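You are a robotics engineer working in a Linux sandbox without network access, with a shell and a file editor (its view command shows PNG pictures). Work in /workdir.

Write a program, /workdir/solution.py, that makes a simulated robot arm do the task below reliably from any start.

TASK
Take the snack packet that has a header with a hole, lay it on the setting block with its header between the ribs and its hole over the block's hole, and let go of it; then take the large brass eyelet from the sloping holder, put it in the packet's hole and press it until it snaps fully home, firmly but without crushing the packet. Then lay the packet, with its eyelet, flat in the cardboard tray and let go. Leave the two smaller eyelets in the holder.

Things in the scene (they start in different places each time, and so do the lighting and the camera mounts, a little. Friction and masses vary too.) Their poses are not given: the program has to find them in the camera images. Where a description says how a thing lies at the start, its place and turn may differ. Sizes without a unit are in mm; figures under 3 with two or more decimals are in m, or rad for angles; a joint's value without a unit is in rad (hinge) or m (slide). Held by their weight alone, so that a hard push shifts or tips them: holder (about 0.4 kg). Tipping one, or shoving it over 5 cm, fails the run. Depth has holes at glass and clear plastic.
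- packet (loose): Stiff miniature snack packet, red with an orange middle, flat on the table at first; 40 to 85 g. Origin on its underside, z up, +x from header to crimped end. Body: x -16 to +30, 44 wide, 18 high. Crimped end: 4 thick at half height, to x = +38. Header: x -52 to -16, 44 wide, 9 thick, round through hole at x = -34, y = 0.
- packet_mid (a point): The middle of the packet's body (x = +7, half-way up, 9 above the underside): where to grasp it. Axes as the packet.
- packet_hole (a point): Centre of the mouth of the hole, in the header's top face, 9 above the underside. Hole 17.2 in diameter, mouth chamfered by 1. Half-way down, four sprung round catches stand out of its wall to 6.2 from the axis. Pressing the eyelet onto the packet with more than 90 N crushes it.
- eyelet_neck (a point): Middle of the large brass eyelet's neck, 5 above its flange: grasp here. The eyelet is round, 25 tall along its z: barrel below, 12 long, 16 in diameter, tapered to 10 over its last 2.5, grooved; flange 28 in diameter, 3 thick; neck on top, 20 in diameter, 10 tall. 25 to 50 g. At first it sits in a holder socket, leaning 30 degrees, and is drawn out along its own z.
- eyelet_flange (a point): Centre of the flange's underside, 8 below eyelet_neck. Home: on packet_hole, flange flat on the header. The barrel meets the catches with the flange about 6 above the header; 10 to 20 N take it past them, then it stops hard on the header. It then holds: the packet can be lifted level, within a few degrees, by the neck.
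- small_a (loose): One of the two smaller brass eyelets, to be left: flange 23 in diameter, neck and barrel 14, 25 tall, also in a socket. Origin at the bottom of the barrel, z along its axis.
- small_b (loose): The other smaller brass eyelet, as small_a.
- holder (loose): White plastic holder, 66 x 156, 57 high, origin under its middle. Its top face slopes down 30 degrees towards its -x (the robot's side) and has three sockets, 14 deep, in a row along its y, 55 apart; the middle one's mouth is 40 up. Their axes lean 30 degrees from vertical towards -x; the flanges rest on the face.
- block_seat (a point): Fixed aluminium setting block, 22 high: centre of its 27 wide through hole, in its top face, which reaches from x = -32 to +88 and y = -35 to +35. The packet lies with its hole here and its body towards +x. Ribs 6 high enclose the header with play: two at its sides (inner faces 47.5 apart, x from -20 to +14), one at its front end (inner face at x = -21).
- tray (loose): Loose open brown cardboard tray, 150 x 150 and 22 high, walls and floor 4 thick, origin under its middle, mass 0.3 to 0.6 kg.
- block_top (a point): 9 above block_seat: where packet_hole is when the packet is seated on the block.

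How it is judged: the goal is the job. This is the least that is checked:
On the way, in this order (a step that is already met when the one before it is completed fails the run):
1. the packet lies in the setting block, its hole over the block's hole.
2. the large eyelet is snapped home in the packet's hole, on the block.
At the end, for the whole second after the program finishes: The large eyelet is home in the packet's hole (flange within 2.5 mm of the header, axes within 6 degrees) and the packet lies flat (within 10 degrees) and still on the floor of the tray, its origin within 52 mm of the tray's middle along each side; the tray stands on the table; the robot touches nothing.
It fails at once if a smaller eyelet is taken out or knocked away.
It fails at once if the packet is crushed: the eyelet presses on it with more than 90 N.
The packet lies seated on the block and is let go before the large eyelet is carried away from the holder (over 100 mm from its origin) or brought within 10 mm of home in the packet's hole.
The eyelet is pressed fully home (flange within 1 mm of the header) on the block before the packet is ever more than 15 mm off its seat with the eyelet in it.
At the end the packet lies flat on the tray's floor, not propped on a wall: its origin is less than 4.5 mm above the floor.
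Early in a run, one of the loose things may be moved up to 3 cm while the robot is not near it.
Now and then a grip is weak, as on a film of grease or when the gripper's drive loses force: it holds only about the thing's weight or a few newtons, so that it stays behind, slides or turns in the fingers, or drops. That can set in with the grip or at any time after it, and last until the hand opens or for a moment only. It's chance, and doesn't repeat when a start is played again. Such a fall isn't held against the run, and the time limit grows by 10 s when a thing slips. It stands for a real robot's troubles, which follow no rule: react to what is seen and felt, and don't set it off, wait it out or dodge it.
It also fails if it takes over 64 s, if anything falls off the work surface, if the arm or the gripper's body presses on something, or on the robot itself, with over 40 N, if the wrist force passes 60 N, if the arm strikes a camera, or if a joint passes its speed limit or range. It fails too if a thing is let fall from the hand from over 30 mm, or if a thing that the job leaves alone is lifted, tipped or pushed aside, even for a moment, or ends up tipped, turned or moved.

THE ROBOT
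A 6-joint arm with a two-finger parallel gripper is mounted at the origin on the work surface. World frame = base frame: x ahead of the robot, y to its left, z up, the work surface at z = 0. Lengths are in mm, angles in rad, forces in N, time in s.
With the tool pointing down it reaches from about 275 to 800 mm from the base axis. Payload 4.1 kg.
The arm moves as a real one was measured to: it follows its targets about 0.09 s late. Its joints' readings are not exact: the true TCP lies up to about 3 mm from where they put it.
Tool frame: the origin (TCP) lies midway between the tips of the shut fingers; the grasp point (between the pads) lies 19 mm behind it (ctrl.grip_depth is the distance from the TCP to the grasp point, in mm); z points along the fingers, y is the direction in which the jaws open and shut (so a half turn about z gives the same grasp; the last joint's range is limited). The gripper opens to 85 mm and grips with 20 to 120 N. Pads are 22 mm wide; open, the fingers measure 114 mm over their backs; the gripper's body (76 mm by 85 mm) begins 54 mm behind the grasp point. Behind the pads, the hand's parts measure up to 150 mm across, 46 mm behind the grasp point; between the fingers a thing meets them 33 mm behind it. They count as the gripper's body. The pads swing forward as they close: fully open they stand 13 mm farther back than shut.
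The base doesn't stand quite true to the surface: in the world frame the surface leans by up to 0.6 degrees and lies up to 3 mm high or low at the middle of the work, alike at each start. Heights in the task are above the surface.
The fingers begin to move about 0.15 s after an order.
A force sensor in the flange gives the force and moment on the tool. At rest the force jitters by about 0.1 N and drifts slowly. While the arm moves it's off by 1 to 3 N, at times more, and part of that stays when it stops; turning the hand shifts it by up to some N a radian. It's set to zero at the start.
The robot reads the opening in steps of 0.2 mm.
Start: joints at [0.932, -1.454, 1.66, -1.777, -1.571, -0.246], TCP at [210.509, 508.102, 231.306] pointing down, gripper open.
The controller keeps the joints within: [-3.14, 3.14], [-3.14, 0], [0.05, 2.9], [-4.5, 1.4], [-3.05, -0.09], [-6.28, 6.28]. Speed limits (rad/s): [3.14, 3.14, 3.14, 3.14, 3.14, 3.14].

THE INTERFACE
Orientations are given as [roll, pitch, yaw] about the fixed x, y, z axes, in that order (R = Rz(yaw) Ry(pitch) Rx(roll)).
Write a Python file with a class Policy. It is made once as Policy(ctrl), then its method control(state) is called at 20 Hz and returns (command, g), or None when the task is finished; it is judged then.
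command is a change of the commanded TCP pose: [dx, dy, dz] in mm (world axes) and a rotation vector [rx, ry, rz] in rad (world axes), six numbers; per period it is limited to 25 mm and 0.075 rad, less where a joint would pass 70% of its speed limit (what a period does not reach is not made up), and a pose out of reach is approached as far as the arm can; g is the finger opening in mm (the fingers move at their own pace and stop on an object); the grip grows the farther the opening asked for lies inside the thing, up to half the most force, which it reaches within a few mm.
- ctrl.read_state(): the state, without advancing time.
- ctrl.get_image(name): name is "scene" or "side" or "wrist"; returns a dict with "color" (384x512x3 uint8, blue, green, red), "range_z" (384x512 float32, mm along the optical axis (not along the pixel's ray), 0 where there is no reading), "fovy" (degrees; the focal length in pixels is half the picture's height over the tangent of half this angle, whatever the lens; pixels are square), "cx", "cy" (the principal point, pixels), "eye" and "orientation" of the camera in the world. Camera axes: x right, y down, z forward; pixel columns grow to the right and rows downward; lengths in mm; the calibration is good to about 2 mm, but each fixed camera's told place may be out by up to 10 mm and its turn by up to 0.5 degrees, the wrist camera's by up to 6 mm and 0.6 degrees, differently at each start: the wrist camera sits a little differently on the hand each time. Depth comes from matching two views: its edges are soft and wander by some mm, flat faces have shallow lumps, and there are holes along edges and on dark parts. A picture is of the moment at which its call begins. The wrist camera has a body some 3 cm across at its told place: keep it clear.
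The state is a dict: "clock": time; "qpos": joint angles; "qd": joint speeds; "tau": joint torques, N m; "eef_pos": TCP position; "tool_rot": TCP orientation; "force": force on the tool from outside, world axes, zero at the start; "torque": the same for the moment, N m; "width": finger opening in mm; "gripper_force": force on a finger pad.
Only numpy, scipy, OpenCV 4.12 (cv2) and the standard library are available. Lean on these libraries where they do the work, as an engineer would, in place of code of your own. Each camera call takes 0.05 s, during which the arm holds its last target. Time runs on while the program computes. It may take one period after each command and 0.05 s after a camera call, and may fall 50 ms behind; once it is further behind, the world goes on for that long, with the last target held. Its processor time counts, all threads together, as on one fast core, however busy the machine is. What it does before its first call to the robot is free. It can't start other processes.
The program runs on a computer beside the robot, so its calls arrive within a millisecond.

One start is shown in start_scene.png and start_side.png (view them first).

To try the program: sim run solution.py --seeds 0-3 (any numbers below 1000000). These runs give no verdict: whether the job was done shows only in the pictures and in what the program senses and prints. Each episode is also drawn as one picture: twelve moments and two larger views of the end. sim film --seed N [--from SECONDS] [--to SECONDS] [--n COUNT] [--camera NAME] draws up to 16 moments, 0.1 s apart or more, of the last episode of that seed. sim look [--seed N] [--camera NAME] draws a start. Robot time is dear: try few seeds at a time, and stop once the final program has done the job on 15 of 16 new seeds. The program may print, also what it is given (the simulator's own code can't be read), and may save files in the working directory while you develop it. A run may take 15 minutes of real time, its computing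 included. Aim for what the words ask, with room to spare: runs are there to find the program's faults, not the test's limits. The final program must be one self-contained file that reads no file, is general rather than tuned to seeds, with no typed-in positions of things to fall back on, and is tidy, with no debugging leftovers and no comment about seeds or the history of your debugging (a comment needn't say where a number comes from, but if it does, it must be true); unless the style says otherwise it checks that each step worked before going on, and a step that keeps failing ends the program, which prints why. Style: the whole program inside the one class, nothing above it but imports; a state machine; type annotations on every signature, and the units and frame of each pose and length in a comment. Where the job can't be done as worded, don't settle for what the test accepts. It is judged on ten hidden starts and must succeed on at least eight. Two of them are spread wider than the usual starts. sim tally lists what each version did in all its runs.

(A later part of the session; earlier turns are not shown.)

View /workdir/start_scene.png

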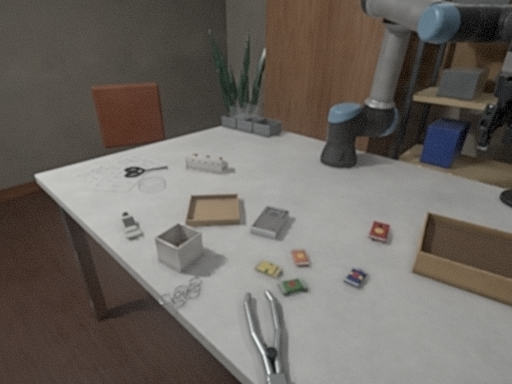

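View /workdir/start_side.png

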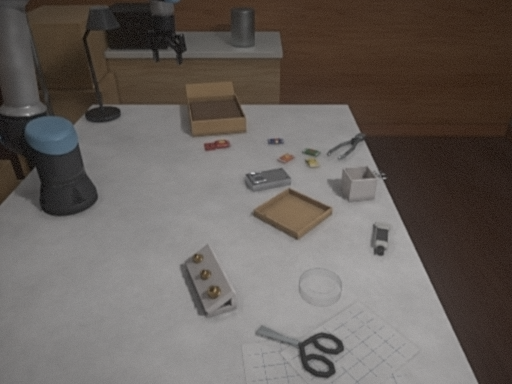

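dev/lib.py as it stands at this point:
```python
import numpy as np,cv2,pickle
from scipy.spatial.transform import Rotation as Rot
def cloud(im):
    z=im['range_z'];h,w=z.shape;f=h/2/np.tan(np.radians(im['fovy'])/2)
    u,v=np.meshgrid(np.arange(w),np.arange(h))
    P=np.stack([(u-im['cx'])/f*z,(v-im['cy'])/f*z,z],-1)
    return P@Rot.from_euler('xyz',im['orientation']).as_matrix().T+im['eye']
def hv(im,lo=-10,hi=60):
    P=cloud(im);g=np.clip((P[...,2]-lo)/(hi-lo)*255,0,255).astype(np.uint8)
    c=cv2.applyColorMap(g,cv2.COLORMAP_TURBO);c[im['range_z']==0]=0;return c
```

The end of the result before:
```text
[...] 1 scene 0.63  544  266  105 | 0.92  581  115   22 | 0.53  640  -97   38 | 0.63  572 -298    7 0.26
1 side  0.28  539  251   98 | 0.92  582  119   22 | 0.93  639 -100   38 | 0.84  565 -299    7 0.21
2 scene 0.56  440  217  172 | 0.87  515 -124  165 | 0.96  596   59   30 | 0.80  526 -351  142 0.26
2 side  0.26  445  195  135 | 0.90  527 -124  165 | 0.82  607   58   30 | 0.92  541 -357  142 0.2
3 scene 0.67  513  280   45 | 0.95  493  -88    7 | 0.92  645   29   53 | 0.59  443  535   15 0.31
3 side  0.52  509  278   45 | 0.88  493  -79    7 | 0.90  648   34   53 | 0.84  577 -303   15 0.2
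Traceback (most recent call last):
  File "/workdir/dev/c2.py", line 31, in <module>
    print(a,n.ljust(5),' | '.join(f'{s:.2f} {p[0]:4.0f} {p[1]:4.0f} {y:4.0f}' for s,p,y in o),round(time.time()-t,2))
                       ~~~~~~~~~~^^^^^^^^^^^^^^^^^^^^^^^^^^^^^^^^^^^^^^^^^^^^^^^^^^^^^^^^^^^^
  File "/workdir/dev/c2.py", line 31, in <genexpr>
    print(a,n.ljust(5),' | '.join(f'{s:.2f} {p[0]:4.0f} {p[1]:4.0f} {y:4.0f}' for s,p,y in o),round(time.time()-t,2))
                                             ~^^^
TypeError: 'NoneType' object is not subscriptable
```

```bash
cd /workdir/dev; cat > c3.py <<'E'
from lib import *
o=[]
for a in range(12):
    r=pickle.load(open(f'../data/a{a}.pkl','rb'))
    im=r[0][2];P=cloud(im);R=np.hypot(P[...,0],P[...,1]);ok=(im['range_z']>0)&(R>230)&(R<850)&(P[...,0]>100)&(abs(P[...,2])<15)
    c=im['color'].astype(np.float32);w=np.median(c[ok],0);c=cv2.GaussianBlur(c*(w.mean()/w),(0,0),.7)
    b,g,rr=c.transpose(2,0,1);S=b+g+rr+20
    f=((rr-g)-np.maximum(g-b,0))/S
    v=np.hstack([im['color'][200:320,230:400],cv2.applyColorMap(np.clip(f/0.3*255,0,255).astype(np.uint8),cv2.COLORMAP_TURBO)[200:320,230:400]])
    o.append(cv2.resize(v,None,fx=1.7,fy=1.7));print(w)
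cv2.imwrite('../m.png',np.vstack([np.hstack(o[i:i+3]) for i in range(0,12,3)]))
E
python3 c3.py
```

View /workdir/m.png

```text
[160. 165. 166.]
[160. 162. 163.]
[168. 170. 170.]
[168. 176. 180.]
[161. 164. 169.]
[177. 182. 183.]
[174. 178. 179.]
[160. 165. 168.]
[139. 146. 148.]
[134. 140. 142.]
[160. 166. 170.]
[170. 175. 179.]
```

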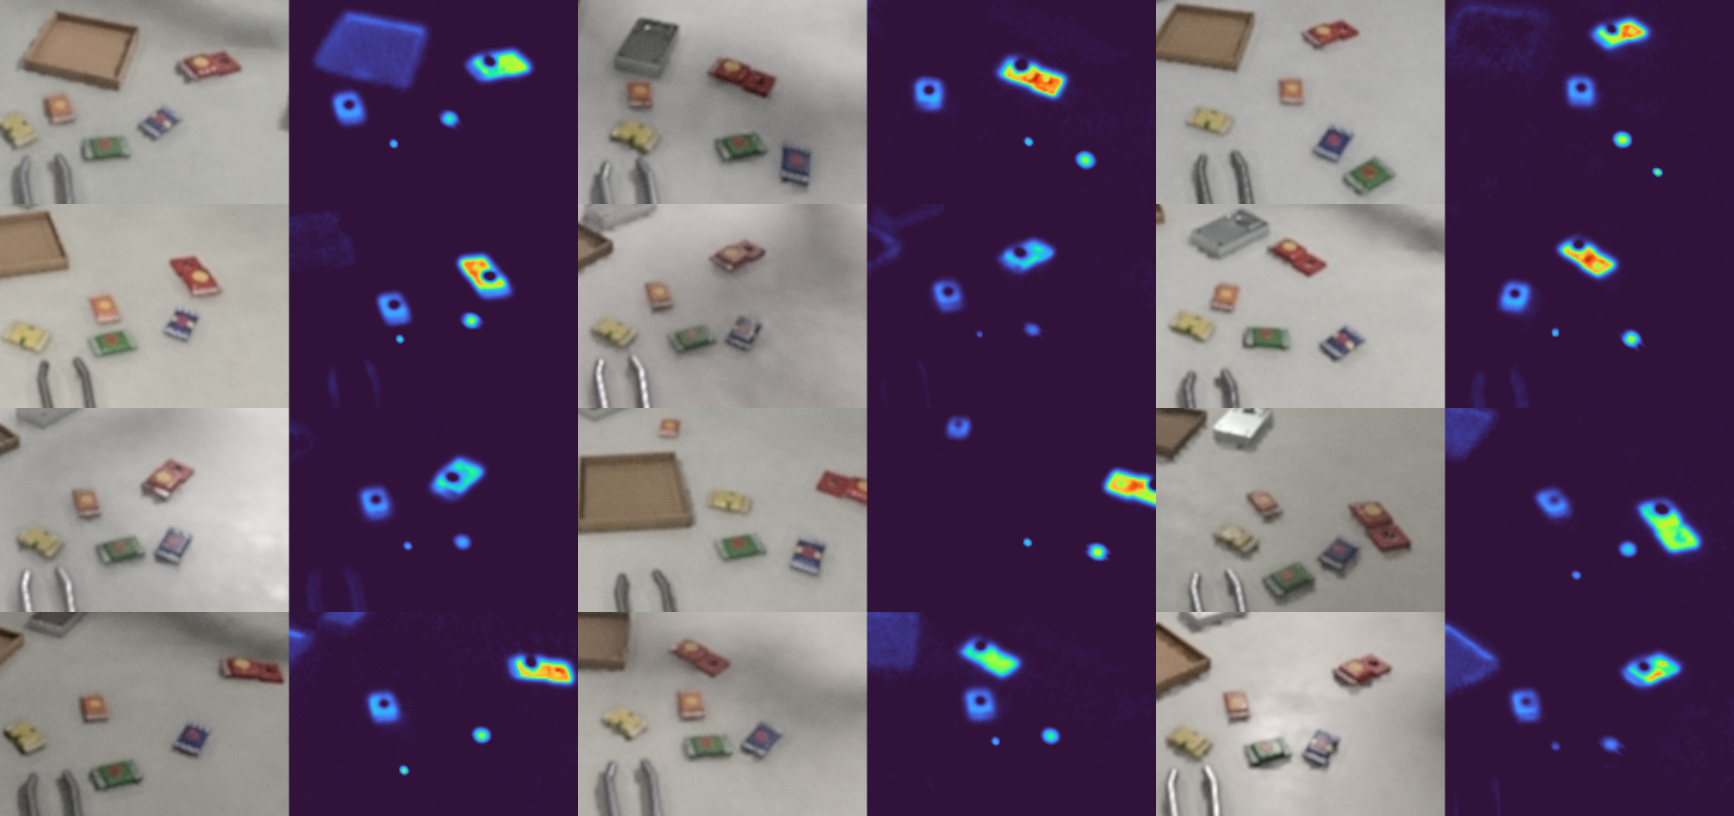

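```bash
cd /workdir; cat > solution.py <<'E'
from dataclasses import dataclass
from typing import Any, Callable, Generator, Optional

import cv2
import numpy as np
from scipy.optimize import least_squares
from scipy.spatial.transform import Rotation


class Policy:
    """Seats a packet on a block, snaps an eyelet into it and lays it in a tray.

    A state machine: each state is a generator that yields one command per period
    and returns the next state. Lengths are in mm, angles in rad, forces in N and
    times in s. A pose is a 4x4 matrix, in the world frame unless said otherwise.
    """

    Command = tuple[np.ndarray, float]  # TCP step (mm, rad; world axes), opening (mm)
    Steps = Generator[Command, None, Any]

    class Stop(Exception):
        """The job cannot go on."""

    class Dropped(Exception):
        """The carried thing has left the fingers."""

    @dataclass
    class View:
        """One picture and the camera that took it."""

        colour: np.ndarray  # white-balanced blue, green, red
        depth: np.ndarray  # mm along the optical axis, 0 where unknown
        points: np.ndarray  # mm, world frame, per pixel
        height: np.ndarray  # mm above the table, NaN where unknown
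        camera: np.ndarray  # camera pose (mm), world frame
        focal: float  # pixels
        centre: np.ndarray  # principal point, pixels

    PERIOD = 0.05  # s
    MAX_TRIES = 4

    # Shapes as upright prisms with rounded corners, mm in the thing's own frame:
    # middle x, half length, half width, corner radius, bottom z, top z.
    PACKET = np.array([[-34, 18, 22, 0, 0, 9], [7, 23, 22, 4, 4, 14],
                       [7, 20, 19, 4, 0, 18], [34, 4, 22, 0, 7, 11]], float)
    BLOCK = np.array([[28, 60, 35, 0, -22, 0]], float)  # origin at block_seat
    EYELET = np.array([[0, 14, 14, 14, 0, 3], [0, 10, 10, 10, 3, 13],  # origin at eyelet_flange
                       [0, 8, 8, 8, -9.5, 0], [0, 5.5, 5.5, 5.5, -12, -9.5]], float)
    PACKET_HOLE = (-34.0, 0.0, 9.0)  # mm, packet frame
    PACKET_GRASP = (7.0, 0.0, 1.5)  # TCP, mm, packet frame
    EYELET_GRASP = (0.0, 0.0, 4.5)  # TCP, mm, eyelet frame
    PACKET_WIDTH, NECK_WIDTH = 44.0, 20.0  # mm
    PACKET_OPENING, EYELET_OPENING = 62.0, 38.0  # mm
    FINGER_MARK = np.array([6.3, 0.0, -9.9])  # midpoint of the open tips' outline, mm, tool frame

    TRAVEL_HEIGHT = 115.0  # TCP, mm, world frame
    SPEED, ACCELERATION = 450.0, 1400.0  # mm/s, mm/s^2
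    TURN_SPEED, TURN_ACCELERATION = 1.4, 5.0  # rad/s, rad/s^2

    def __init__(self, ctrl: Any) -> None:
        self.ctrl = ctrl
        self.state: dict[str, Any] = {}
        self.target = np.eye(4)  # commanded TCP pose (mm), world frame
        self.opening = 85.0  # commanded, mm
        self.held_width: Optional[float] = None  # mm, while a thing is carried
        self.mount_fix = np.eye(4)  # correction of the wrist camera's pose (mm), camera frame
        self.white: dict[str, np.ndarray] = {}
        self.tries: dict[str, int] = {}
        # Latest poses of the things (mm), world frame.
        self.packet, self.block, self.holder = np.eye(4), np.eye(4), np.eye(4)
        self.eyelet, self.tray = np.eye(4), np.eye(4)
        self.in_hand = np.eye(4)  # pose of the carried thing (mm), tool frame
        self.eyelet_set = False
        self.machine = self._run()

    def control(self, state: dict[str, Any]) -> Optional[Command]:
        self.state = state
        return next(self.machine, None)

    # ---------------------------------------------------------------- states

    def _run(self) -> Steps:
        self.target = self._tcp()
        state: Optional[Callable[[], Policy.Steps]] = self._survey
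        try:
            while state is not None:
                state = yield from state()
        except self.Stop as reason:
            print(f"Stopped at {self.state['clock']:.1f} s: {reason}")
        else:
            print(f"Done at {self.state['clock']:.1f} s")

    def _attempt(self, step: str) -> None:
        """Counts a try at a step and gives up after too many."""
        self.tries[step] = self.tries.get(step, 0) + 1
        if self.tries[step] > self.MAX_TRIES:
            raise self.Stop(f"could not {step} in {self.MAX_TRIES} tries")

    def _survey(self) -> Steps:
        """Finds everything roughly and calibrates the wrist camera's mount."""
        self._attempt("find the things and the fingertips")
        views = [self._view("scene"), self._view("side")]
        found = [self._search(views, thing) for thing in ("packet", "block", "holder", "tray")]
        yield from self._hold(1)
        if any(pose is None for pose in found) or not self._calibrate(self._view("wrist")):
            yield from self._move(self._shift(self.target, (30.0, -60.0, 0.0)))
            return self._survey
        self.packet, self.block, self.holder, self.tray = found
        if self.block[:2, 0] @ self.block[:2, 3] < 0:
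            self.block = self.block @ self._pose(turn=(0, 0, np.pi))
        self.block = self.block @ self._pose((-self.BLOCK[0, 0], 0, 22))
        return self._measure_block

    def _measure_block(self) -> Steps:
        """Measures the block from straight above, with the hand turned as it will be there."""
        self._attempt("measure the block")
        yield from self._travel(self._facing(self.block, (55, 8, 75)))
        view = self._view("wrist")
        block = self._fit_block(view)
        if block is None:
            return self._measure_block
        moved = np.linalg.norm((block - self.block)[:2, 3])
        self.block = block
        return self._measure_block if moved > 15 else self._find_packet

    def _find_packet(self) -> Steps:
        """Looks for the packet where it was last seen, or else with the fixed cameras."""
        self._attempt("find the packet" + self._phase())
        self.opening = 85.0
        yield from self._travel(self._overlook(self.packet[:3, 3], 135.0))
        packet = self._fit_packet(self._view("wrist"))
        if packet is None:
            rough = self._search([self._view("scene"), self._view("side")], "packet")
            self.packet = self.packet if rough is None else rough
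            return self._find_packet
        self.packet = packet
        return self._hover_packet

    def _hover_packet(self) -> Steps:
        """Measures the packet from just above its grasp."""
        self.opening = self.PACKET_OPENING
        yield from self._travel(self._back(self._facing(self._level(self.packet), self.PACKET_GRASP), 50.0))
        packet = self._fit_packet(self._view("wrist"))
        if packet is None:
            return self._find_packet
        self.packet = packet
        return self._pick_packet

    def _pick_packet(self) -> Steps:
        """Grasps the packet's body, header towards the camera, and lifts it."""
        self._attempt("pick up the packet" + self._phase())
        grasp = self._facing(self._level(self.packet), self.PACKET_GRASP)
        yield from self._move(self._back(grasp, 22.0), self._back(grasp, 3.0), speed=200.0)
        yield from self._move(grasp, speed=20.0)
        if not (yield from self._grip(self.PACKET_WIDTH)):
            yield from self._release(self.PACKET_OPENING, 50.0)
            return self._find_packet
        self.in_hand = np.linalg.inv(self._tcp()) @ self.packet
        return self._lay_in_tray if self.eyelet_set else self._seat_packet

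    def _seat_packet(self) -> Steps:
        """Carries the packet to the block, lowers it between the ribs and lets go."""
        seat = self.block @ self._pose((-self.PACKET_HOLE[0], 0, 0))
        try:
            yield from self._travel(self._shift(seat, (0, 0, 22)) @ np.linalg.inv(self.in_hand))
            yield from self._set_down(seat)
        except self.Dropped:
            return (yield from self._lose_packet())
        yield from self._release(self.PACKET_OPENING, 50.0)
        self.packet = seat
        return self._check_seat

    def _check_seat(self) -> Steps:
        """Checks that the packet lies flat between the ribs, hole over hole."""
        yield from self._hold(1)
        packet = self._fit_packet(self._view("wrist"))
        if packet is None:
            return self._find_packet
        self.packet = packet
        return self._find_eyelet if self._seated(packet) else self._hover_packet

    def _find_eyelet(self) -> Steps:
        """Picks out the large eyelet from above the holder."""
        self._attempt("find the large eyelet")
        self.opening = self.EYELET_OPENING
        yield from self._travel(self._overlook(self.holder[:3, 3], 190.0))
        eyelet = self._fit_socketed(self._view("wrist"))
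        if eyelet is None:
            rough = self._search([self._view("scene"), self._view("side")], "holder")
            self.holder = self.holder if rough is None else rough
            return self._find_eyelet
        self.eyelet = eyelet
        return self._pick_eyelet

    def _pick_eyelet(self) -> Steps:
        """Grasps the eyelet's neck and draws it out along its axis."""
        self._attempt("pick up the eyelet")
        yield from self._move(self._back(self._facing(self.eyelet, self.EYELET_GRASP), 45.0))
        eyelet = self._fit_socketed(self._view("wrist"), self.eyelet)
        if eyelet is None:
            return self._find_eyelet
        self.eyelet = eyelet
        grasp = self._facing(eyelet, self.EYELET_GRASP)
        yield from self._move(self._back(grasp, 20.0), grasp, speed=120.0)
        if not (yield from self._grip(self.NECK_WIDTH)):
            yield from self._release(self.EYELET_OPENING, 45.0)
            return self._pick_eyelet
        self.in_hand = np.linalg.inv(self._tcp()) @ eyelet
        try:
            yield from self._move(self._back(grasp, 25.0), speed=80.0)
        except self.Dropped:
            yield from self._release(self.EYELET_OPENING, 20.0)
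            return self._pick_eyelet
        return self._press_eyelet

    def _press_eyelet(self) -> Steps:
        """Carries the eyelet to the packet's hole and presses it home."""
        self._attempt("press the eyelet home")
        home = self._level(self.packet) @ self._pose(self.PACKET_HOLE)
        try:
            yield from self._travel(self._shift(home, (0, 0, 28)) @ np.linalg.inv(self.in_hand))
            eyelet = self._fit_eyelet(self._view("wrist"), self._tcp() @ self.in_hand)
            if eyelet is not None:
                self.in_hand = np.linalg.inv(self._tcp()) @ eyelet
            yield from self._move(self._shift(home, (0, 0, 15)) @ np.linalg.inv(self.in_hand), speed=80.0)
            yield from self._push(30.0, 22.0, 6.0)
        except self.Dropped:
            raise self.Stop("the eyelet fell")
        yield from self._release(self.PACKET_OPENING, 15.0)
        return self._check_eyelet

    def _check_eyelet(self) -> Steps:
        """Checks that the flange lies on the header."""
        yield from self._move(self._back(self._facing(self._level(self.packet), self.PACKET_GRASP), 50.0))
        view = self._view("wrist")
        self.packet = self._fit_packet(view)
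        self._fit_eyelet(view, self.packet @ self._pose(self.PACKET_HOLE))
        self.eyelet_set = True
        return self._pick_packet

    def _lay_in_tray(self) -> Steps:
        """Carries the packet to the tray, lays it in the middle and lets go."""
        try:
            yield from self._travel(self._overlook(self.tray[:3, 3], 160.0))
            tray = self._search([self._view("wrist")], "tray")
            self.tray = self.tray if tray is None else tray
            heading = self.target @ self.in_hand
            rest = self._pose(self.tray[:3, 3], (0, 0, self._yaw(heading))) @ self._pose((7, 0, 7))
            yield from self._move(self._shift(rest, (0, 0, 30)) @ np.linalg.inv(self.in_hand))
            yield from self._set_down(rest)
        except self.Dropped:
            return (yield from self._lose_packet())
        yield from self._release(self.PACKET_OPENING, 60.0)
        self.packet = rest
        return self._check_tray

    def _check_tray(self) -> Steps:
        """Checks that the packet lies flat on the tray's floor."""
        yield from self._hold(1)
        self._fit_packet(self._view("wrist"))
        return None

    def _lose_packet(self) -> Steps:
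        """Opens the empty hand and expects the packet below it."""
        self.packet = self._tcp() @ self.in_hand
        self.packet[2, 3] = 0.0
        yield from self._release(85.0, 0.0)
        return self._find_packet

    def _set_down(self, rest: np.ndarray) -> Steps:
        """Lowers the packet until it bears at the pose rest (mm, world frame)."""
        packet = self._fit_packet(self._view("wrist"))
        if packet is not None:
            self.in_hand = np.linalg.inv(self._tcp()) @ packet
        yield from self._move(self._shift(rest, (0, 0, 8)) @ np.linalg.inv(self.in_hand), speed=100.0)
        yield from self._push(5.0, 14.0, 6.0)

    def _phase(self) -> str:
        return " with its eyelet" if self.eyelet_set else ""

    def _seated(self, packet: np.ndarray) -> bool:
        """Whether a packet pose (mm, world frame) is flat on the block with hole over hole."""
        hole = np.linalg.inv(self.block) @ packet @ self._pose(self.PACKET_HOLE)
        off = hole[:3, 3] - (0, 0, self.PACKET_HOLE[2])  # mm, block frame
        return bool(np.hypot(*off[:2]) < 3.0 and abs(off[2]) < 2.0 and self._tilt(hole) < 0.05)

    # ---------------------------------------------------------------- motion

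    def _step(self, target: np.ndarray) -> Steps:
        """Commands a TCP pose (mm, world frame) for one period."""
        turn = Rotation.from_matrix(target[:3, :3] @ self.target[:3, :3].T).as_rotvec()
        change = np.concatenate([target[:3, 3] - self.target[:3, 3], turn])
        self.target = target
        yield change, self.opening
        if self.held_width is not None and self.state["width"] < self.held_width - 4.0:
            self.held_width = None
            raise self.Dropped

    def _hold(self, periods: int) -> Steps:
        for _ in range(periods):
            yield from self._step(self.target)

    def _settle(self) -> Steps:
        """Waits for the arm to come to rest."""
        yield from self._hold(2)
        for _ in range(10):
            if np.abs(self.state["qd"]).max() < 0.012:
                break
            yield from self._hold(1)

    def _move(self, *poses: np.ndarray, speed: float = SPEED) -> Steps:
        """Moves through TCP poses (mm, world frame) with rounded corners, at up to speed (mm/s)."""
        nodes = [self._coordinates(self.target, self.state["qpos"][0] - self.state["qpos"][5])]
        for pose in poses:
            nodes.append(self._coordinates(pose, nodes[-1][3]))
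        rates: list[np.ndarray] = []
        overlap = 0
        for leg in np.diff(nodes, axis=0):
            length, angle = np.linalg.norm(leg[:3]), np.linalg.norm(leg[3:])
            cruise = max(length / speed, angle / self.TURN_SPEED, self.PERIOD)
            squared = max(length / self.ACCELERATION, angle / self.TURN_ACCELERATION)
            cruise = max(cruise, np.sqrt(squared))
            boxes = [int(np.ceil(t / self.PERIOD)) for t in (cruise, max(squared / cruise, 0.1))]
            profile = np.convolve(*[np.ones(n) / n for n in boxes])
            start = len(rates) - min(overlap, boxes[1] - 1)
            rates += [np.zeros(6) for _ in range(start + len(profile) - len(rates))]
            for i, share in enumerate(profile):
                rates[start + i] += share * leg
            overlap = boxes[1] - 1
        for node in nodes[0] + np.cumsum(rates, axis=0):
            yield from self._step(self._from_coordinates(node))
        yield from self._settle()
        error = np.linalg.inv(self._tcp()) @ self.target
        if np.linalg.norm(error[:3, 3]) > 1.5 or Rotation.from_matrix(error[:3, :3]).magnitude() > 0.01:
            self._attempt("reach a pose")
            self.target = self._tcp()
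            yield from self._move(poses[-1], speed=speed)

    def _travel(self, goal: np.ndarray) -> Steps:
        """Moves to a TCP pose (mm, world frame) over the things on the table."""
        ends = [self.target, goal]
        raised = [self._shift(end, (0, 0, max(self.TRAVEL_HEIGHT - end[2, 3], 0.0))) for end in ends]
        if np.linalg.norm((goal - self.target)[:2, 3]) < 5.0 and (goal.T @ self.target)[0, 0] > 0.99:
            yield from self._move(goal)
        else:
            yield from self._move(*raised, goal)

    def _coordinates(self, pose: np.ndarray, near_yaw: float) -> np.ndarray:
        """A TCP pose as x, y, z (mm, world frame), yaw and two tilts (rad).

        The yaw is the one nearest to near_yaw that the last joint can reach.
        """
        tilt = Rotation.align_vectors([pose[:3, 2]], [[0, 0, -1]])[0]
        ahead = tilt.inv().apply(pose[:3, 0])
        yaws = np.arctan2(ahead[1], ahead[0]) + 2 * np.pi * np.arange(-2, 3)
        base = np.arctan2(pose[1, 3], pose[0, 3]) - 0.3
        yaws = yaws[np.abs(base - yaws) < 6.0]
        return np.array([*pose[:3, 3], yaws[np.argmin(np.abs(yaws - near_yaw))], *tilt.as_rotvec()[:2]])

    def _from_coordinates(self, node: np.ndarray) -> np.ndarray:
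        """The TCP pose (mm, world frame) for what _coordinates gives."""
        return (self._pose(node[:3], (*node[4:], 0)) @ self._pose(turn=(0, 0, node[3]))
                @ self._pose(turn=(np.pi, 0, 0)))

    def _push(self, force: float, reach: float, speed: float) -> Steps:
        """Pushes down until force is felt, for at most reach (mm) at speed (mm/s)."""
        zero = self.state["force"].copy()
        floor = self.target[2, 3] - reach
        steady = 0
        while steady < 4 and self.target[2, 3] > floor:
            felt = self.state["force"] - zero
            down = np.clip((force - felt[2]) * 0.02, -0.3, speed * self.PERIOD)
            if felt[2] < 1.5:
                down = speed * self.PERIOD
            steady = steady + 1 if felt[2] > 0.85 * force else 0
            yield from self._step(self._shift(self.target, (0, 0, -down)))

    def _grip(self, width: float) -> Steps:
        """Shuts the fingers and tells whether they stopped on a thing that wide (mm)."""
        self.opening = max(width - 12.0, 0.0)
        yield from self._fingers_still()
        gripped = abs(self.state["width"] - width) < 3.0
        self.held_width = self.state["width"] if gripped else None
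        return gripped

    def _release(self, opening: float, retreat: float) -> Steps:
        """Opens the fingers to opening (mm) and draws the hand back by retreat (mm)."""
        self.held_width = None
        self.opening = opening
        yield from self._fingers_still()
        yield from self._move(self._back(self.target, retreat), speed=250.0)

    def _fingers_still(self) -> Steps:
        yield from self._hold(4)
        widths = [self.state["width"]]
        while len(widths) < 40 and (len(widths) < 4 or np.ptp(widths[-3:]) > 0.3):
            yield from self._hold(1)
            widths.append(self.state["width"])

    # ---------------------------------------------------------------- poses

    @staticmethod
    def _pose(place: Any = (0, 0, 0), turn: Any = (0, 0, 0)) -> np.ndarray:
        """A pose from a place (mm) and a rotation vector (rad), both in the parent frame."""
        pose = np.eye(4)
        pose[:3, :3] = cv2.Rodrigues(np.array(turn, float))[0]
        pose[:3, 3] = place
        return pose

    @staticmethod
    def _apply(pose: np.ndarray, points: np.ndarray) -> np.ndarray:
        """Points (mm) in a pose's own frame, given in its parent frame."""
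        return points @ pose[:3, :3].T + pose[:3, 3]

    @staticmethod
    def _yaw(pose: np.ndarray) -> float:
        return float(np.arctan2(pose[1, 0], pose[0, 0]))

    @staticmethod
    def _tilt(pose: np.ndarray) -> float:
        return float(np.arccos(np.clip(pose[2, 2], -1.0, 1.0)))

    def _euler_pose(self, place: np.ndarray, angles: np.ndarray) -> np.ndarray:
        """A pose from a place (mm, world frame) and roll, pitch and yaw."""
        return self._pose(place, Rotation.from_euler("xyz", angles).as_rotvec())

    def _tcp(self) -> np.ndarray:
        """The measured TCP pose (mm, world frame)."""
        return self._euler_pose(self.state["eef_pos"], self.state["tool_rot"])

    def _shift(self, pose: np.ndarray, offset: Any) -> np.ndarray:
        """A pose moved by offset (mm, world frame)."""
        return self._pose(offset) @ pose

    def _back(self, pose: np.ndarray, distance: float) -> np.ndarray:
        """A TCP pose drawn back along the fingers by distance (mm)."""
        return pose @ self._pose((0, 0, -distance))

    def _facing(self, thing: np.ndarray, place: Any) -> np.ndarray:
        """The TCP pose at place (mm, thing's frame): fingers along its -z, camera on its -x side."""
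        return thing @ self._pose(place, (0, np.pi, 0))

    def _level(self, pose: np.ndarray) -> np.ndarray:
        """A pose (mm, world frame) set upright if it nearly is."""
        return self._pose(pose[:3, 3], (0, 0, self._yaw(pose))) if self._tilt(pose) < 0.03 else pose

    def _overlook(self, place: np.ndarray, height: float) -> np.ndarray:
        """The upright TCP pose at height (mm, world frame) that has place (mm, world frame) in view."""
        above = self._pose((*place[:2], height), (0, 0, self._yaw(self.target) + np.pi))
        return self._facing(above, (30, -10, 0))

    # ---------------------------------------------------------------- vision

    def _view(self, name: str) -> View:
        """Takes a picture and works out where each pixel lies."""
        image = self.ctrl.get_image(name)
        depth = image["range_z"]
        focal = depth.shape[0] / 2 / np.tan(np.radians(image["fovy"]) / 2)
        camera = self._euler_pose(image["eye"], image["orientation"])
        if name == "wrist":
            camera = camera @ self.mount_fix
        rows, cols = np.indices(depth.shape, dtype=np.float32)
        local = cv2.merge([(cols - np.float32(image["cx"])) * depth / np.float32(focal),
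                           (rows - np.float32(image["cy"])) * depth / np.float32(focal), depth])
        points = cv2.transform(local, camera[:3])
        points[depth == 0] = np.nan
        sample = points[::5, ::5].reshape(-1, 3)
        sample = sample[(np.abs(sample[:, 2]) < 20) & (np.hypot(sample[:, 0], sample[:, 1]) < 850)]
        place, normal = self._plane(sample) if len(sample) > 200 else (np.zeros(3), np.eye(3)[2])
        height = points @ normal.astype(np.float32) - np.float32(place @ normal)
        colour = cv2.GaussianBlur(image["color"].astype(np.float32), (0, 0), 0.8)
        if name not in self.white:
            table = np.median(colour[::5, ::5][np.abs(height[::5, ::5]) < 2.0], axis=0)
            self.white[name] = table.mean() / table
        return self.View(colour * self.white[name], depth, points, height, camera, focal,
                         np.array([image["cx"], image["cy"]]))

    @staticmethod
    def _plane(points: np.ndarray) -> tuple[np.ndarray, np.ndarray]:
        """A place (mm, world frame) and the upward normal of the plane that most points lie in."""
        terms = np.column_stack([points[:, :2], np.ones(len(points))]).astype(float)
        keep = np.ones(len(points), bool)
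        for share in (80, 70, 60, 50, 50, 50):
            slope = np.linalg.lstsq(terms[keep], points[keep, 2], rcond=None)[0]
            miss = np.abs(points[:, 2] - terms @ slope)
            keep = miss <= max(np.percentile(miss, share), 1.2)
        normal = np.array([-slope[0], -slope[1], 1.0])
        return points[keep].mean(axis=0, dtype=float), normal / np.linalg.norm(normal)

    def _calibrate(self, view: View) -> bool:
        """Corrects the wrist camera's told pose from where it sees the open fingertips."""
        near = ((view.depth > 0) & (view.depth < 175)).astype(np.uint8)
        near = cv2.morphologyEx(near, cv2.MORPH_CLOSE, np.ones((5, 5)))
        bright, last = view.colour[..., 2], near.shape[1] - 1
        left = self._fingertip(bright, near[:, :220])
        right = self._fingertip(bright[:, ::-1], near[:, :220:-1])
        if left is None or right is None:
            return False
        tips = np.array([left, (last - right[0], right[1])]) - view.centre  # pixels
        span = tips[1] - tips[0]
        seen = np.append(tips.mean(axis=0), view.focal) * self.state["width"] / np.linalg.norm(span)
        expected = self._apply(np.linalg.inv(view.camera) @ self._tcp(), self.FINGER_MARK)
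        roll = np.arctan2(span[1], span[0])
        if np.linalg.norm(expected - seen) > 12.0 or abs(roll) > 0.025:
            return False
        self.mount_fix = self._pose(expected, (0, 0, -roll)) @ self._pose(-seen)
        return True

    @staticmethod
    def _fingertip(bright: np.ndarray, finger: np.ndarray) -> Optional[tuple[float, float]]:
        """Column of the inner edge and row of the end of the finger that enters from the left."""
        top = int(np.argmax(finger.sum(axis=1) > 8))
        columns = np.nonzero(finger[top + 10:top + 50].sum(axis=0) > 5)[0]
        if top < 10 or len(columns) == 0 or columns[-1] < 24:
            return None
        first = columns[-1] - 12
        strip = bright[top + 25:top + 55, first:first + 24]
        dark, light = strip[:, :4].mean(axis=1)[:, None], strip[:, -4:].mean(axis=1)[:, None]
        if np.median(light - dark) < 15:
            return None
        cover = np.clip(2 * (light - strip) / np.maximum(light - dark, 1) - 0.5, 0, 1)
        column = np.sort(cover.sum(axis=1))[-10:].mean() + first - 0.5
        fall = -np.diff(bright[top - 10:top + 16, round(column) - 10:round(column) - 6].mean(axis=1))
        around = np.argmax(fall[2:-2]) + np.arange(5)
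        return column, top - 9.5 + np.average(around, weights=np.maximum(fall[around], 1e-3))

    @staticmethod
    def _red(view: View) -> np.ndarray:
        """The pixels of the packet's red, cut at half the nearby strength."""
        blue, green, red = cv2.split(view.colour)
        strength = red - green - 1.5 * np.abs(green - blue)
        return ((strength > 0.025 * (blue + green + red) + 3)
                & (strength > 0.45 * cv2.dilate(strength, np.ones((7, 7)))))

    @staticmethod
    def _brass(view: View) -> np.ndarray:
        """The pixels of brass colour."""
        blue, green, red = cv2.split(view.colour)
        return (green - blue > 0.15 * (green + blue) + 3) & (red > green) & (red - green < 1.2 * (green - blue))

    def _search(self, views: list[View], thing: str) -> Optional[np.ndarray]:
        """The rough pose (mm, world frame) of the middle of a thing's footprint, up to a half turn."""
        best_score, best = 0.3, None
        for view in views:
            blue, green, red = cv2.split(view.colour)
            brown = red - blue > 0.07 * (blue + green + red) + 2
            height = view.height
            if thing == "packet":
                mask, size = self._red(view) & (height > 2) & (height < 80), (84.0, 44.0)
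            elif thing == "block":
                mask, size = ~brown & (height > 14) & (height < 32), (120.0, 70.0)
            elif thing == "holder":
                mask, size = (height > 26) & (height < 66) & (~brown | self._brass(view)), (56.0, 156.0)
            else:
                mask, size = brown & (height > -5) & (height < 28), (150.0, 150.0)
            radius = np.hypot(view.points[..., 0], view.points[..., 1])
            mask &= (radius > 230) & (radius < 900) & (view.points[..., 0] > 100)
            if mask.sum() < 20:
                continue
            score, pose = self._match_rectangle(view.points[mask][:, :2], size)
            if score > best_score:
                table = (view.points[..., 2] - height)[mask]
                nearest = np.argmin(np.linalg.norm(view.points[mask][:, :2] - pose[:2, 3], axis=1))
                best_score, best = score, self._shift(pose, (0, 0, table[nearest]))
        return best

    def _match_rectangle(self, spots: np.ndarray, size: tuple[float, float]) -> tuple[float, np.ndarray]:
        """Score and pose (mm, world frame) of the rectangle of size (mm) that spots (mm) fill best."""
        cell = 4.0  # mm
        reach = int((np.hypot(*size) / 2 + 14) / cell)
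        corner = spots.min(axis=0) - 5 * cell
        cells = np.round((spots - corner) / cell).astype(int)
        grid = np.zeros(cells.max(axis=0)[::-1] + 6, np.float32)
        grid[cells[:, 1], cells[:, 0]] = 1
        grid = cv2.morphologyEx(grid, cv2.MORPH_CLOSE, np.ones((3, 3)))
        y, x = (np.indices((2 * reach + 1,) * 2) - reach) * cell
        best_score, best = -1.0, np.eye(4)
        for yaw in np.arange(0, np.pi / 2 if size[0] == size[1] else np.pi, np.pi / 24):
            outside = np.maximum(np.abs(x * np.cos(yaw) + y * np.sin(yaw)) - size[0] / 2,
                                 np.abs(y * np.cos(yaw) - x * np.sin(yaw)) - size[1] / 2)
            inner, ring = outside < 0, (outside > 3) & (outside < 14)
            kernel = inner / inner.sum() - ring / ring.sum()
            _, score, _, peak = cv2.minMaxLoc(cv2.filter2D(grid, -1, kernel, borderType=cv2.BORDER_CONSTANT))
            if score > best_score:
                best_score, best = score, self._pose((*(corner + np.array(peak) * cell), 0), (0, 0, yaw))
        return best_score, best

    @staticmethod
    def _blobs(view: View, mask: np.ndarray, least: float) -> list[tuple[float, np.ndarray]]:
        """Area (mm^2) and pixels of a mask's patches of at least that area, largest first."""
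        joined = cv2.morphologyEx(mask.astype(np.uint8), cv2.MORPH_CLOSE, np.ones((5, 5)))
        count, labels, stats, _ = cv2.connectedComponentsWithStats(joined)
        blobs = []
        for label in range(1, count):
            if stats[label, cv2.CC_STAT_AREA] > 60:
                blob = labels == label
                depths = view.depth[blob & (view.depth > 0)]
                area = blob.sum() * (np.median(depths) / view.focal) ** 2 if len(depths) > 30 else 0.0
                if area >= least:
                    blobs.append((float(area), blob))
        return sorted(blobs, key=lambda blob: -blob[0])

    def _fit(self, view: View, shape: np.ndarray, guess: np.ndarray, blob: np.ndarray,
             stiffness: Any = (0.0,) * 6) -> tuple[float, np.ndarray]:
        """Fits a shape to a blob's outline and depth, starting at guess (mm, world frame).

        Returns the share of the measurements that agree and the pose (mm, world frame).
        stiffness ties the pose to guess: per mm and per rad, about the shape's own axes.
        """
        contours = cv2.findContours(blob.astype(np.uint8), cv2.RETR_EXTERNAL, cv2.CHAIN_APPROX_NONE)[0]
        outline = np.concatenate(contours)[:, 0]
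        distance = self._apply(np.linalg.inv(view.camera), guess[:3, 3])[2]  # mm
        outline = outline[np.all((outline > 1) & (outline < np.array(blob.shape[::-1]) - 2), axis=1)]
        outline = (outline[::len(outline) // 160 + 1] - view.centre) / view.focal
        core = cv2.erode(blob.astype(np.uint8), np.ones((7, 7))) > 0
        surface = view.points[core & (view.depth > 0)].astype(float)
        surface = surface[::len(surface) // 250 + 1]
        if len(outline) < 20 or len(surface) < 20:
            return 0.0, guess
        angles = np.arange(64) * np.pi / 32
        rays = np.column_stack([np.cos(angles), np.sin(angles)])
        rims = np.array([[(x + np.sign(c) * (a - r) + r * c, np.sign(s) * (b - r) + r * s, z)
                          for c, s in rays[1::2] for z in (low, high)] for x, a, b, r, low, high in shape])
        to_camera = np.linalg.inv(view.camera)
        # Outline normals are counted from the guess's x axis, so that straight edges have theirs.
        ends = self._apply(to_camera @ guess, np.array([[0.0, 0, 0], [10.0, 0, 0]]))
        along = np.diff(ends[:, :2] / ends[:, 2:], axis=0)[0]
        angles = np.arange(120) * np.pi / 60 + np.arctan2(along[1], along[0])
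        normals = np.array([np.cos(angles), np.sin(angles)])
        outline_reach = outline @ normals

        def misses(change: np.ndarray) -> np.ndarray:
            pose = guess @ self._pose(change[:3], change[3:])
            seen = self._apply(to_camera @ pose, rims)
            support = ((seen[..., :2] / seen[..., 2:]) @ normals).max(axis=1)
            edge = (outline_reach - support[:, None]).max(axis=2).min(axis=0) + 0.5 / view.focal
            face = self._distance(shape, (surface - pose[:3, 3]) @ pose[:3, :3])
            return np.concatenate([edge * distance, face, np.repeat(change * stiffness, 10)])

        change = np.zeros(6)
        for scale in (3.0, 0.6):  # mm
            change = least_squares(misses, change, loss="cauchy", f_scale=scale, ftol=1e-3, max_nfev=12,
                                   x_scale=[1, 1, 1, 0.03, 0.03, 0.03]).x
        agree = np.abs(misses(change)[:len(outline) + len(surface)]) < 1.5
        return float(agree.mean()), guess @ self._pose(change[:3], change[3:])

    @staticmethod
    def _distance(shape: np.ndarray, points: np.ndarray) -> np.ndarray:
        """Signed distance (mm) from a shape's surface of points (mm, shape's frame)."""
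        x, half_x, half_y, radius, low, high = shape.T[..., None]
        u, v = np.abs(points[:, 0] - x) - half_x + radius, np.abs(points[:, 1]) - half_y + radius
        side = np.hypot(np.maximum(u, 0), np.maximum(v, 0)) + np.minimum(np.maximum(u, v), 0) - radius
        end = np.maximum(low - points[:, 2], points[:, 2] - high)
        outside = np.hypot(np.maximum(side, 0), np.maximum(end, 0))
        return (outside + np.minimum(np.maximum(side, end), 0)).min(axis=0)

    def _fit_block(self, view: View) -> Optional[np.ndarray]:
        """The pose of block_seat (mm, world frame)."""
        rough = self._search([view], "block")
        if rough is None:
            return None
        local = self._apply(np.linalg.inv(rough), view.points)  # mm, from the footprint's middle
        low = view.height < 12
        sunk = [np.sum(low & (np.hypot(local[..., 0] - x, local[..., 1]) < 14)) for x in (-28, 28)]
        guess = rough @ self._pose(turn=(0, 0, np.pi * np.argmax(sunk))) @ self._pose((-28, 0, 22))
        around = (np.abs(local[..., 0]) < 70) & (np.abs(local[..., 1]) < 45)
        blobs = self._blobs(view, around & (view.height > 11) & (view.height < 35), 4000.0)
        if not blobs or max(sunk) < 30:
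            return None
        score, pose = self._fit(view, self.BLOCK, guess, blobs[0][1])
        return self._level(pose) if score > 0.6 and self._tilt(pose) < 0.03 else None

    def _fit_packet(self, view: View) -> Optional[np.ndarray]:
        """The packet's pose (mm, world frame)."""
        for _, blob in self._blobs(view, self._red(view), 900.0)[:2]:
            spots = view.points[blob & (view.depth > 0)].astype(float)
            spots = spots[np.linalg.norm(spots - np.median(spots, axis=0), axis=1) < 55]
            middle = spots.mean(axis=0)
            length, _, up = np.linalg.eigh(np.cov(spots.T))[1].T[::-1]
            up = up * np.sign(up @ (view.camera[:3, 3] - middle))
            fits = []
            for ahead in (length, -length):
                guess = self._pose(middle)
                guess[:3, :3] = np.column_stack([ahead, np.cross(up, ahead), up])
                guess = guess @ self._pose(turn=(0, 0.1, 0)) @ self._pose((9, 0, -12))
                fits.append(self._fit(view, self.PACKET, guess, blob))
            score, pose = max(fits, key=lambda fit: fit[0])
            if score > 0.6:
                return pose
        return None

    def _fit_socketed(self, view: View, near: Optional[np.ndarray] = None) -> Optional[np.ndarray]:
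        """The pose (mm, world frame) of the large eyelet in its socket, +x up the slope."""
        brass = self._brass(view)
        blobs = [blob for area, blob in self._blobs(view, brass & ~(view.height < 25), 200.0) if area < 1000]
        places = [np.nanmedian(view.points[blob], axis=0) for blob in blobs]  # mm, world frame
        if not blobs:
            return None
        pick = 0 if near is None else int(np.argmin(np.linalg.norm(places - near[:3, 3], axis=1)))
        spots = view.points[::2, ::2][cv2.dilate(brass.astype(np.uint8), np.ones((9, 9)))[::2, ::2] == 0]
        spots = spots[np.linalg.norm(spots - places[pick], axis=1) < 32]
        if len(spots) < 100:
            return None
        face, normal = self._plane(spots)
        origin = places[pick] - normal * ((places[pick] - face) @ normal)
        guess = self._euler_pose(origin, np.array([0, -np.arccos(normal[2]), np.arctan2(-normal[1], -normal[0])]))
        score, pose = self._fit(view, self.EYELET, guess, blobs[pick], (0, 0, 3, 300, 300, 300))
        return pose if score > 0.6 else None

    def _fit_eyelet(self, view: View, guess: np.ndarray) -> Optional[np.ndarray]:
        """The pose (mm, world frame) of the large eyelet near guess (mm, world frame)."""
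        far = np.linalg.norm(view.points - guess[:3, 3].astype(np.float32), axis=2) > 32
        blobs = self._blobs(view, self._brass(view) & ~far, 120.0)
        if not blobs:
            return None
        score, pose = self._fit(view, self.EYELET, guess, blobs[0][1], (0, 0, 0, 1, 1, 30))
        return pose if score > 0.5 else None
E
cat > dev/wrap.py <<'E'

import pickle as _pk, time as _t, os as _os
_Base = Policy
def _f(p):
    if p is None: return 'None'
    return f"{p[:3,3].round(1)} {np.degrees(Rotation.from_matrix(p[:3,:3]).as_euler('xyz')).round(1)}"
class _Ctrl:
    def __init__(s,c,o): s.c=c; s.o=o
    def get_image(s,n):
        im=s.c.get_image(n); s.o.rec['img'].append((n,s.o.state,im,s.o.mount_fix.copy())); return im
    def __getattr__(s,k): return getattr(s.c,k)
class Policy(_Base):
    def __init__(s,c):
        np.set_printoptions(suppress=True,linewidth=150)
        s.rec={'img':[],'log':[],'fit':[]}; s.name=f'/workdir/data/r{_t.time_ns()//1000%10**10}.pkl'; print(s.name); s.cur=''
        super().__init__(_Ctrl(c,s))
    def say(s,*a): print(f"{s.state['clock']:5.1f}",*a)
    def save(s):
        s.rec['white']=s.white; _pk.dump(s.rec,open(s.name,'wb'))
    def control(s,st):
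        try: r=super().control(st)
        except BaseException: s.save(); raise
        s.rec['log'].append((st,s.target.copy(),s.opening,s.cur))
        if r is None or (SAVE and len(s.rec['log'])%SAVE==0): s.save()
        return r
    def _fit(s,view,shape,*a,**k):
        sc,p=super()._fit(view,shape,*a,**k); s.rec['fit'].append((len(s.rec['img'])-1,shape,a[0],np.packbits(a[1]),sc,p)); s.sc=getattr(s,'sc',[])+[round(sc,2)]; return sc,p
def _w(n):
    f=getattr(_Base,n)
    def g(s,*a,**k):
        s.sc=[]; t=_t.process_time(); r=f(s,*a,**k)
        x=''
        if r is not None and n!='_search':
            x=' | tool '+_f(np.linalg.inv(s._tcp())@r)
            if n=='_fit_packet' and np.linalg.norm((r-s.block)[:2,3])<60: x+=' | blk '+_f(np.linalg.inv(s.block)@r@s._pose((-34,0,0)))
            if n=='_fit_eyelet': x+=' | hole '+_f(np.linalg.inv(s.packet@s._pose(s.PACKET_HOLE))@r)
        if V: s.say('   ',n,a[1] if n=='_search' else '',f"#{len(s.rec['img'])-1}",s.sc,_f(r),x,f'{_t.process_time()-t:.2f}s')
        return r
    setattr(Policy,n,g)
for n in dir(_Base):
    if n.startswith('_fit_') or n=='_search': _w(n)
def _s(n):
    f=getattr(_Base,n)
    def g(s,*a,**k):
        s.cur=n
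        if V: s.say(n)
        else: print(f"{n[1:]}@{s.state['clock']:.0f}",end=' ')
        return (yield from f(s,*a,**k))
    setattr(Policy,n,g)
for n in dir(_Base):
    if n.startswith(('_survey','_measure','_find_','_hover','_pick','_seat_','_check','_press','_lay','_lose','_push','_recover','_stand','_repress')): _s(n)
E
cat > dev/go.sh <<'E'
#!/bin/bash
# usage: go.sh seeds [verbose] [extra.py] [save period]
cd /workdir; (cat solution.py; echo "V=${2:-1}; SAVE=${4:-0}"; cat dev/wrap.py; [ -n "$3" ] && cat $3) > dev/run.py
sim run dev/run.py --seeds $1 > o.txt 2>&1; cat o.txt
python3 - <<'P'
import re,os
t=open('/workdir/o.txt').read()
for b in re.split(r'(?m)^(?=seed \d+:)',t):
    m=re.search(r'seed (\d+):.*?(/workdir/data/r\d+.pkl)',b,re.S)
    if m and os.path.exists(m[2]): os.rename(m[2],f'/workdir/data/run{m[1]}.pkl')
P
E
chmod +x dev/go.sh
cat > dev/off.py <<'E'
import sys; sys.path.insert(0,'/workdir')
from lib import *
from solution import Policy
import time
np.set_printoptions(suppress=True,linewidth=170,precision=2)
class C:
    def get_image(s,n): return s.im
def mk():
    p=Policy(C()); return p
def view(p,e):
    p.ctrl.im=e[2]; p.state=e[1]
    if len(e)>3: p.mount_fix=e[3]
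    return p._view(e[0])
def F(p):
    if p is None: return 'None'
    return f"{p[:3,3].round(1)} {np.degrees(Rot.from_matrix(p[:3,:3]).as_euler('xyz')).round(1)}"
def load(s): return pickle.load(open(f'/workdir/data/run{s}.pkl','rb'))
def draw(v,raw,shape,pose,blob=None,size=420):
    pr=lambda X:(lambda c:c[...,:2]/c[...,2:]*v.focal+v.centre)(Policy._apply(np.linalg.inv(v.camera)@pose,X))
    a=(np.arange(48)+.5)*np.pi/24
    rims=[pr(np.array([(x+np.sign(c)*(A-r)+r*c,np.sign(s)*(b-r)+r*s,z) for c,s in zip(np.cos(a),np.sin(a))])) for x,A,b,r,lo,hi in shape for z in (lo,hi)]
    al=np.concatenate(rims);c=(al.min(0)+al.max(0))/2;k=size/(np.ptp(al,axis=0).max()*1.25)
    M=np.array([[k,0,size/2-k*c[0]],[0,k,size/2-k*c[1]]]);o=cv2.warpAffine(np.clip(raw*1.3,0,255).astype(np.uint8),M,(size,size),flags=cv2.INTER_CUBIC)
    if blob is not None:
        for cn in cv2.findContours(blob.astype(np.uint8),cv2.RETR_EXTERNAL,cv2.CHAIN_APPROX_NONE)[0]:
            for q in cn[:,0]: cv2.circle(o,tuple(np.round(q*k+M[:,2]).astype(int)),0,(255,80,0),-1)
    for r in rims[1::2]: cv2.polylines(o,[np.round((r*k+M[:,2])*16).astype(np.int32)],True,(0,255,0),1,cv2.LINE_AA,4)
    return o
def sheet(o,n=4,f='/workdir/m.png'):
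    o=o+[o[0]*0]*(-len(o)%n); cv2.imwrite(f,np.vstack([np.hstack(o[i:i+n]) for i in range(0,len(o),n)]))
def fits(s):
    r=load(s);p=mk();p.white=r['white'];best={}
    for f in r['fit']:
        k=(f[0],len(f[1]),f[1][0,0])
        if k not in best or f[4]>best[k][4]: best[k]=f
    o=[]
    for i,sh,g,b,sc,po in best.values():
        v=view(p,r['img'][i]);im=draw(v,r['img'][i][2]['color'],sh,po,np.unpackbits(b).reshape(384,512))
        cv2.putText(im,f'{s} #{i} {sc:.2f}',(5,18),0,.6,(0,255,255),2);o.append(im)
    return o
if __name__=='__main__':
    sheet(sum([fits(s) for s in sys.argv[1:]],[]))
E
cd dev; cat > t1.py <<'E'
from off import *
for a in range(18):
    r=pickle.load(open(f'../data/a{a}.pkl','rb'));p=mk();t=time.process_time()
    vs=[view(p,e) for e in r[:2]]
    o=[]
    for th in ('packet','block','holder','tray'):
        q=[p._search([v],th) for v in vs]; o.append('/'.join('None' if x is None else f'{x[0,3]:.0f},{x[1,3]:.0f}' for x in q))
    t=time.process_time()-t
    ok=p._calibrate(view(p,r[2])); print(a,*[x.ljust(18) for x in o],ok,F(p.mount_fix),round(t,2))
    if a<2:
      for e in r[3:]:
        v=view(p,e);t=time.process_time();print('  ',F(p._fit_packet(v)),F(p._fit_block(v)),F(p._fit_socketed(v)),time.process_time()-t)
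v=vs[1];print(np.nanmax(np.where((v.points[...,0]>300)&(v.points[...,0]<850)&(abs(v.points[...,1])<350),v.height,0)))
E
OMP_NUM_THREADS=1 python3 t1.py
```

```text
0 457,303/459,298    436,-106/440,-110  502,-265/500,-279  562,138/568,134    True [-2.  -2.4  0.1] [0.  0.  0.5] 0.29
   [468.4 303.9   3.6] [ -0.1   0.7 -25.9] None None 0.0976727249999999
   None [416.3 -99.2  21. ] [  0.    0.  -13.8] None 0.07473903999999998
   None [416.9 -98.9  23. ] [ 0.   0.  -8.9] None 0.07696302799999999
1 542,265/539,274    581,114/582,119    572,-298/566,-299  640,-100/639,-100  True [ 3.8 -1.3 -0.4] [0.  0.  0.3] 0.29
   [536.2 261.1   3.1] [  0.8   1.1 -78.4] [551.5 111.6  24.5] [ 0.   0.  23.9] None 0.08773193199999985
   None [551.2 113.   24.9] [ 0.   0.  24.3] None 0.05851646399999999
   None None None 0.02942578100000004
2 425,227/453,208    515,-124/527,-127  526,-351/541,-357  596,59/605,58      True [-1.5 -3.  -2.9] [ 0.   0.  -0.4] 0.29
3 505,282/513,289    492,-88/495,-79    579,-297/575,-299  645,28/650,34      True [-0.5  0.9  1.9] [0.  0.  0.1] 0.3
4 472,244/468,237    494,-6/493,-7      511,-258/502,-264  667,3/665,-4       True [-0.3  3.7 -5. ] [0.  0.  0.4] 0.28
5 503,179/496,182    536,59/530,63      466,-235/450,-232  622,-155/610,-150  True [-1.9  6.2 -2.2] [ 0.   0.  -0.2] 0.3
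6 510,263/520,273    489,-10/485,-6     288,498/496,-284   681,-46/678,-41    True [-2.  -0.2  3.3] [0.  0.  0.3] 0.3
7 448,371/452,353    494,-77/501,-82    453,-343/453,-347  664,144/665,142    True [1.3 0.7 0.4] [0.  0.  0.3] 0.29
8 563,362/555,351    469,43/456,36      509,-324/490,-338  585,-72/575,-85    True [ 1.4 -0.6 -0.1] [ 0.   0.  -0.5] 0.29
9 373,345/376,333    473,-11/474,-5     352,-316/340,-313  672,-45/672,-40    True [-2.7  0.8  0.4] [0. 0. 0.] 0.31
10 540,188/531,188    485,-67/482,-65    466,-235/455,-236  641,15/632,16      True [ 3.4 -1.4 -4.2] [0.  0.  0.2] 0.28
11 425,289/434,292    462,-15/463,-7     515,-260/514,-256  665,28/668,36      True [-2.2 -3.  -4.1] [ 0.   0.  -0.3] 0.29
12 451,233/442,226    466,31/460,27      514,-230/503,-237  669,50/662,40      True [-0.   2.1  3.4] [ 0.   0.  -0.1] 0.28
13 461,286/461,287    484,-62/486,-63    479,-280/475,-281  663,-174/662,-175  True [-3.5  0.3  1.4] [ 0.   0.  -0.2] 0.3
14 537,188/531,181    475,-102/468,-105  578,-333/567,-345  656,-14/650,-20    True [-1.7 -1.6 -0.6] [ 0.  0. -0.] 0.29
15 465,201/488,192    596,81/598,86      496,-253/488,-257  637,-95/644,-92    True [5.  1.2 3.1] [ 0.  0. -0.] 0.27
16 514,182/515,166    524,-36/525,-49    486,-317/484,-338  717,69/716,57      True [ 0.5 -2.9  1.2] [ 0.   0.  -0.2] 0.3
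17 445,276/433,263    461,-101/440,-110  544,-279/518,-289  693,102/678,93     True [0.6 3.7 3.5] [ 0.   0.  -0.3] 0.27
65.608925
```

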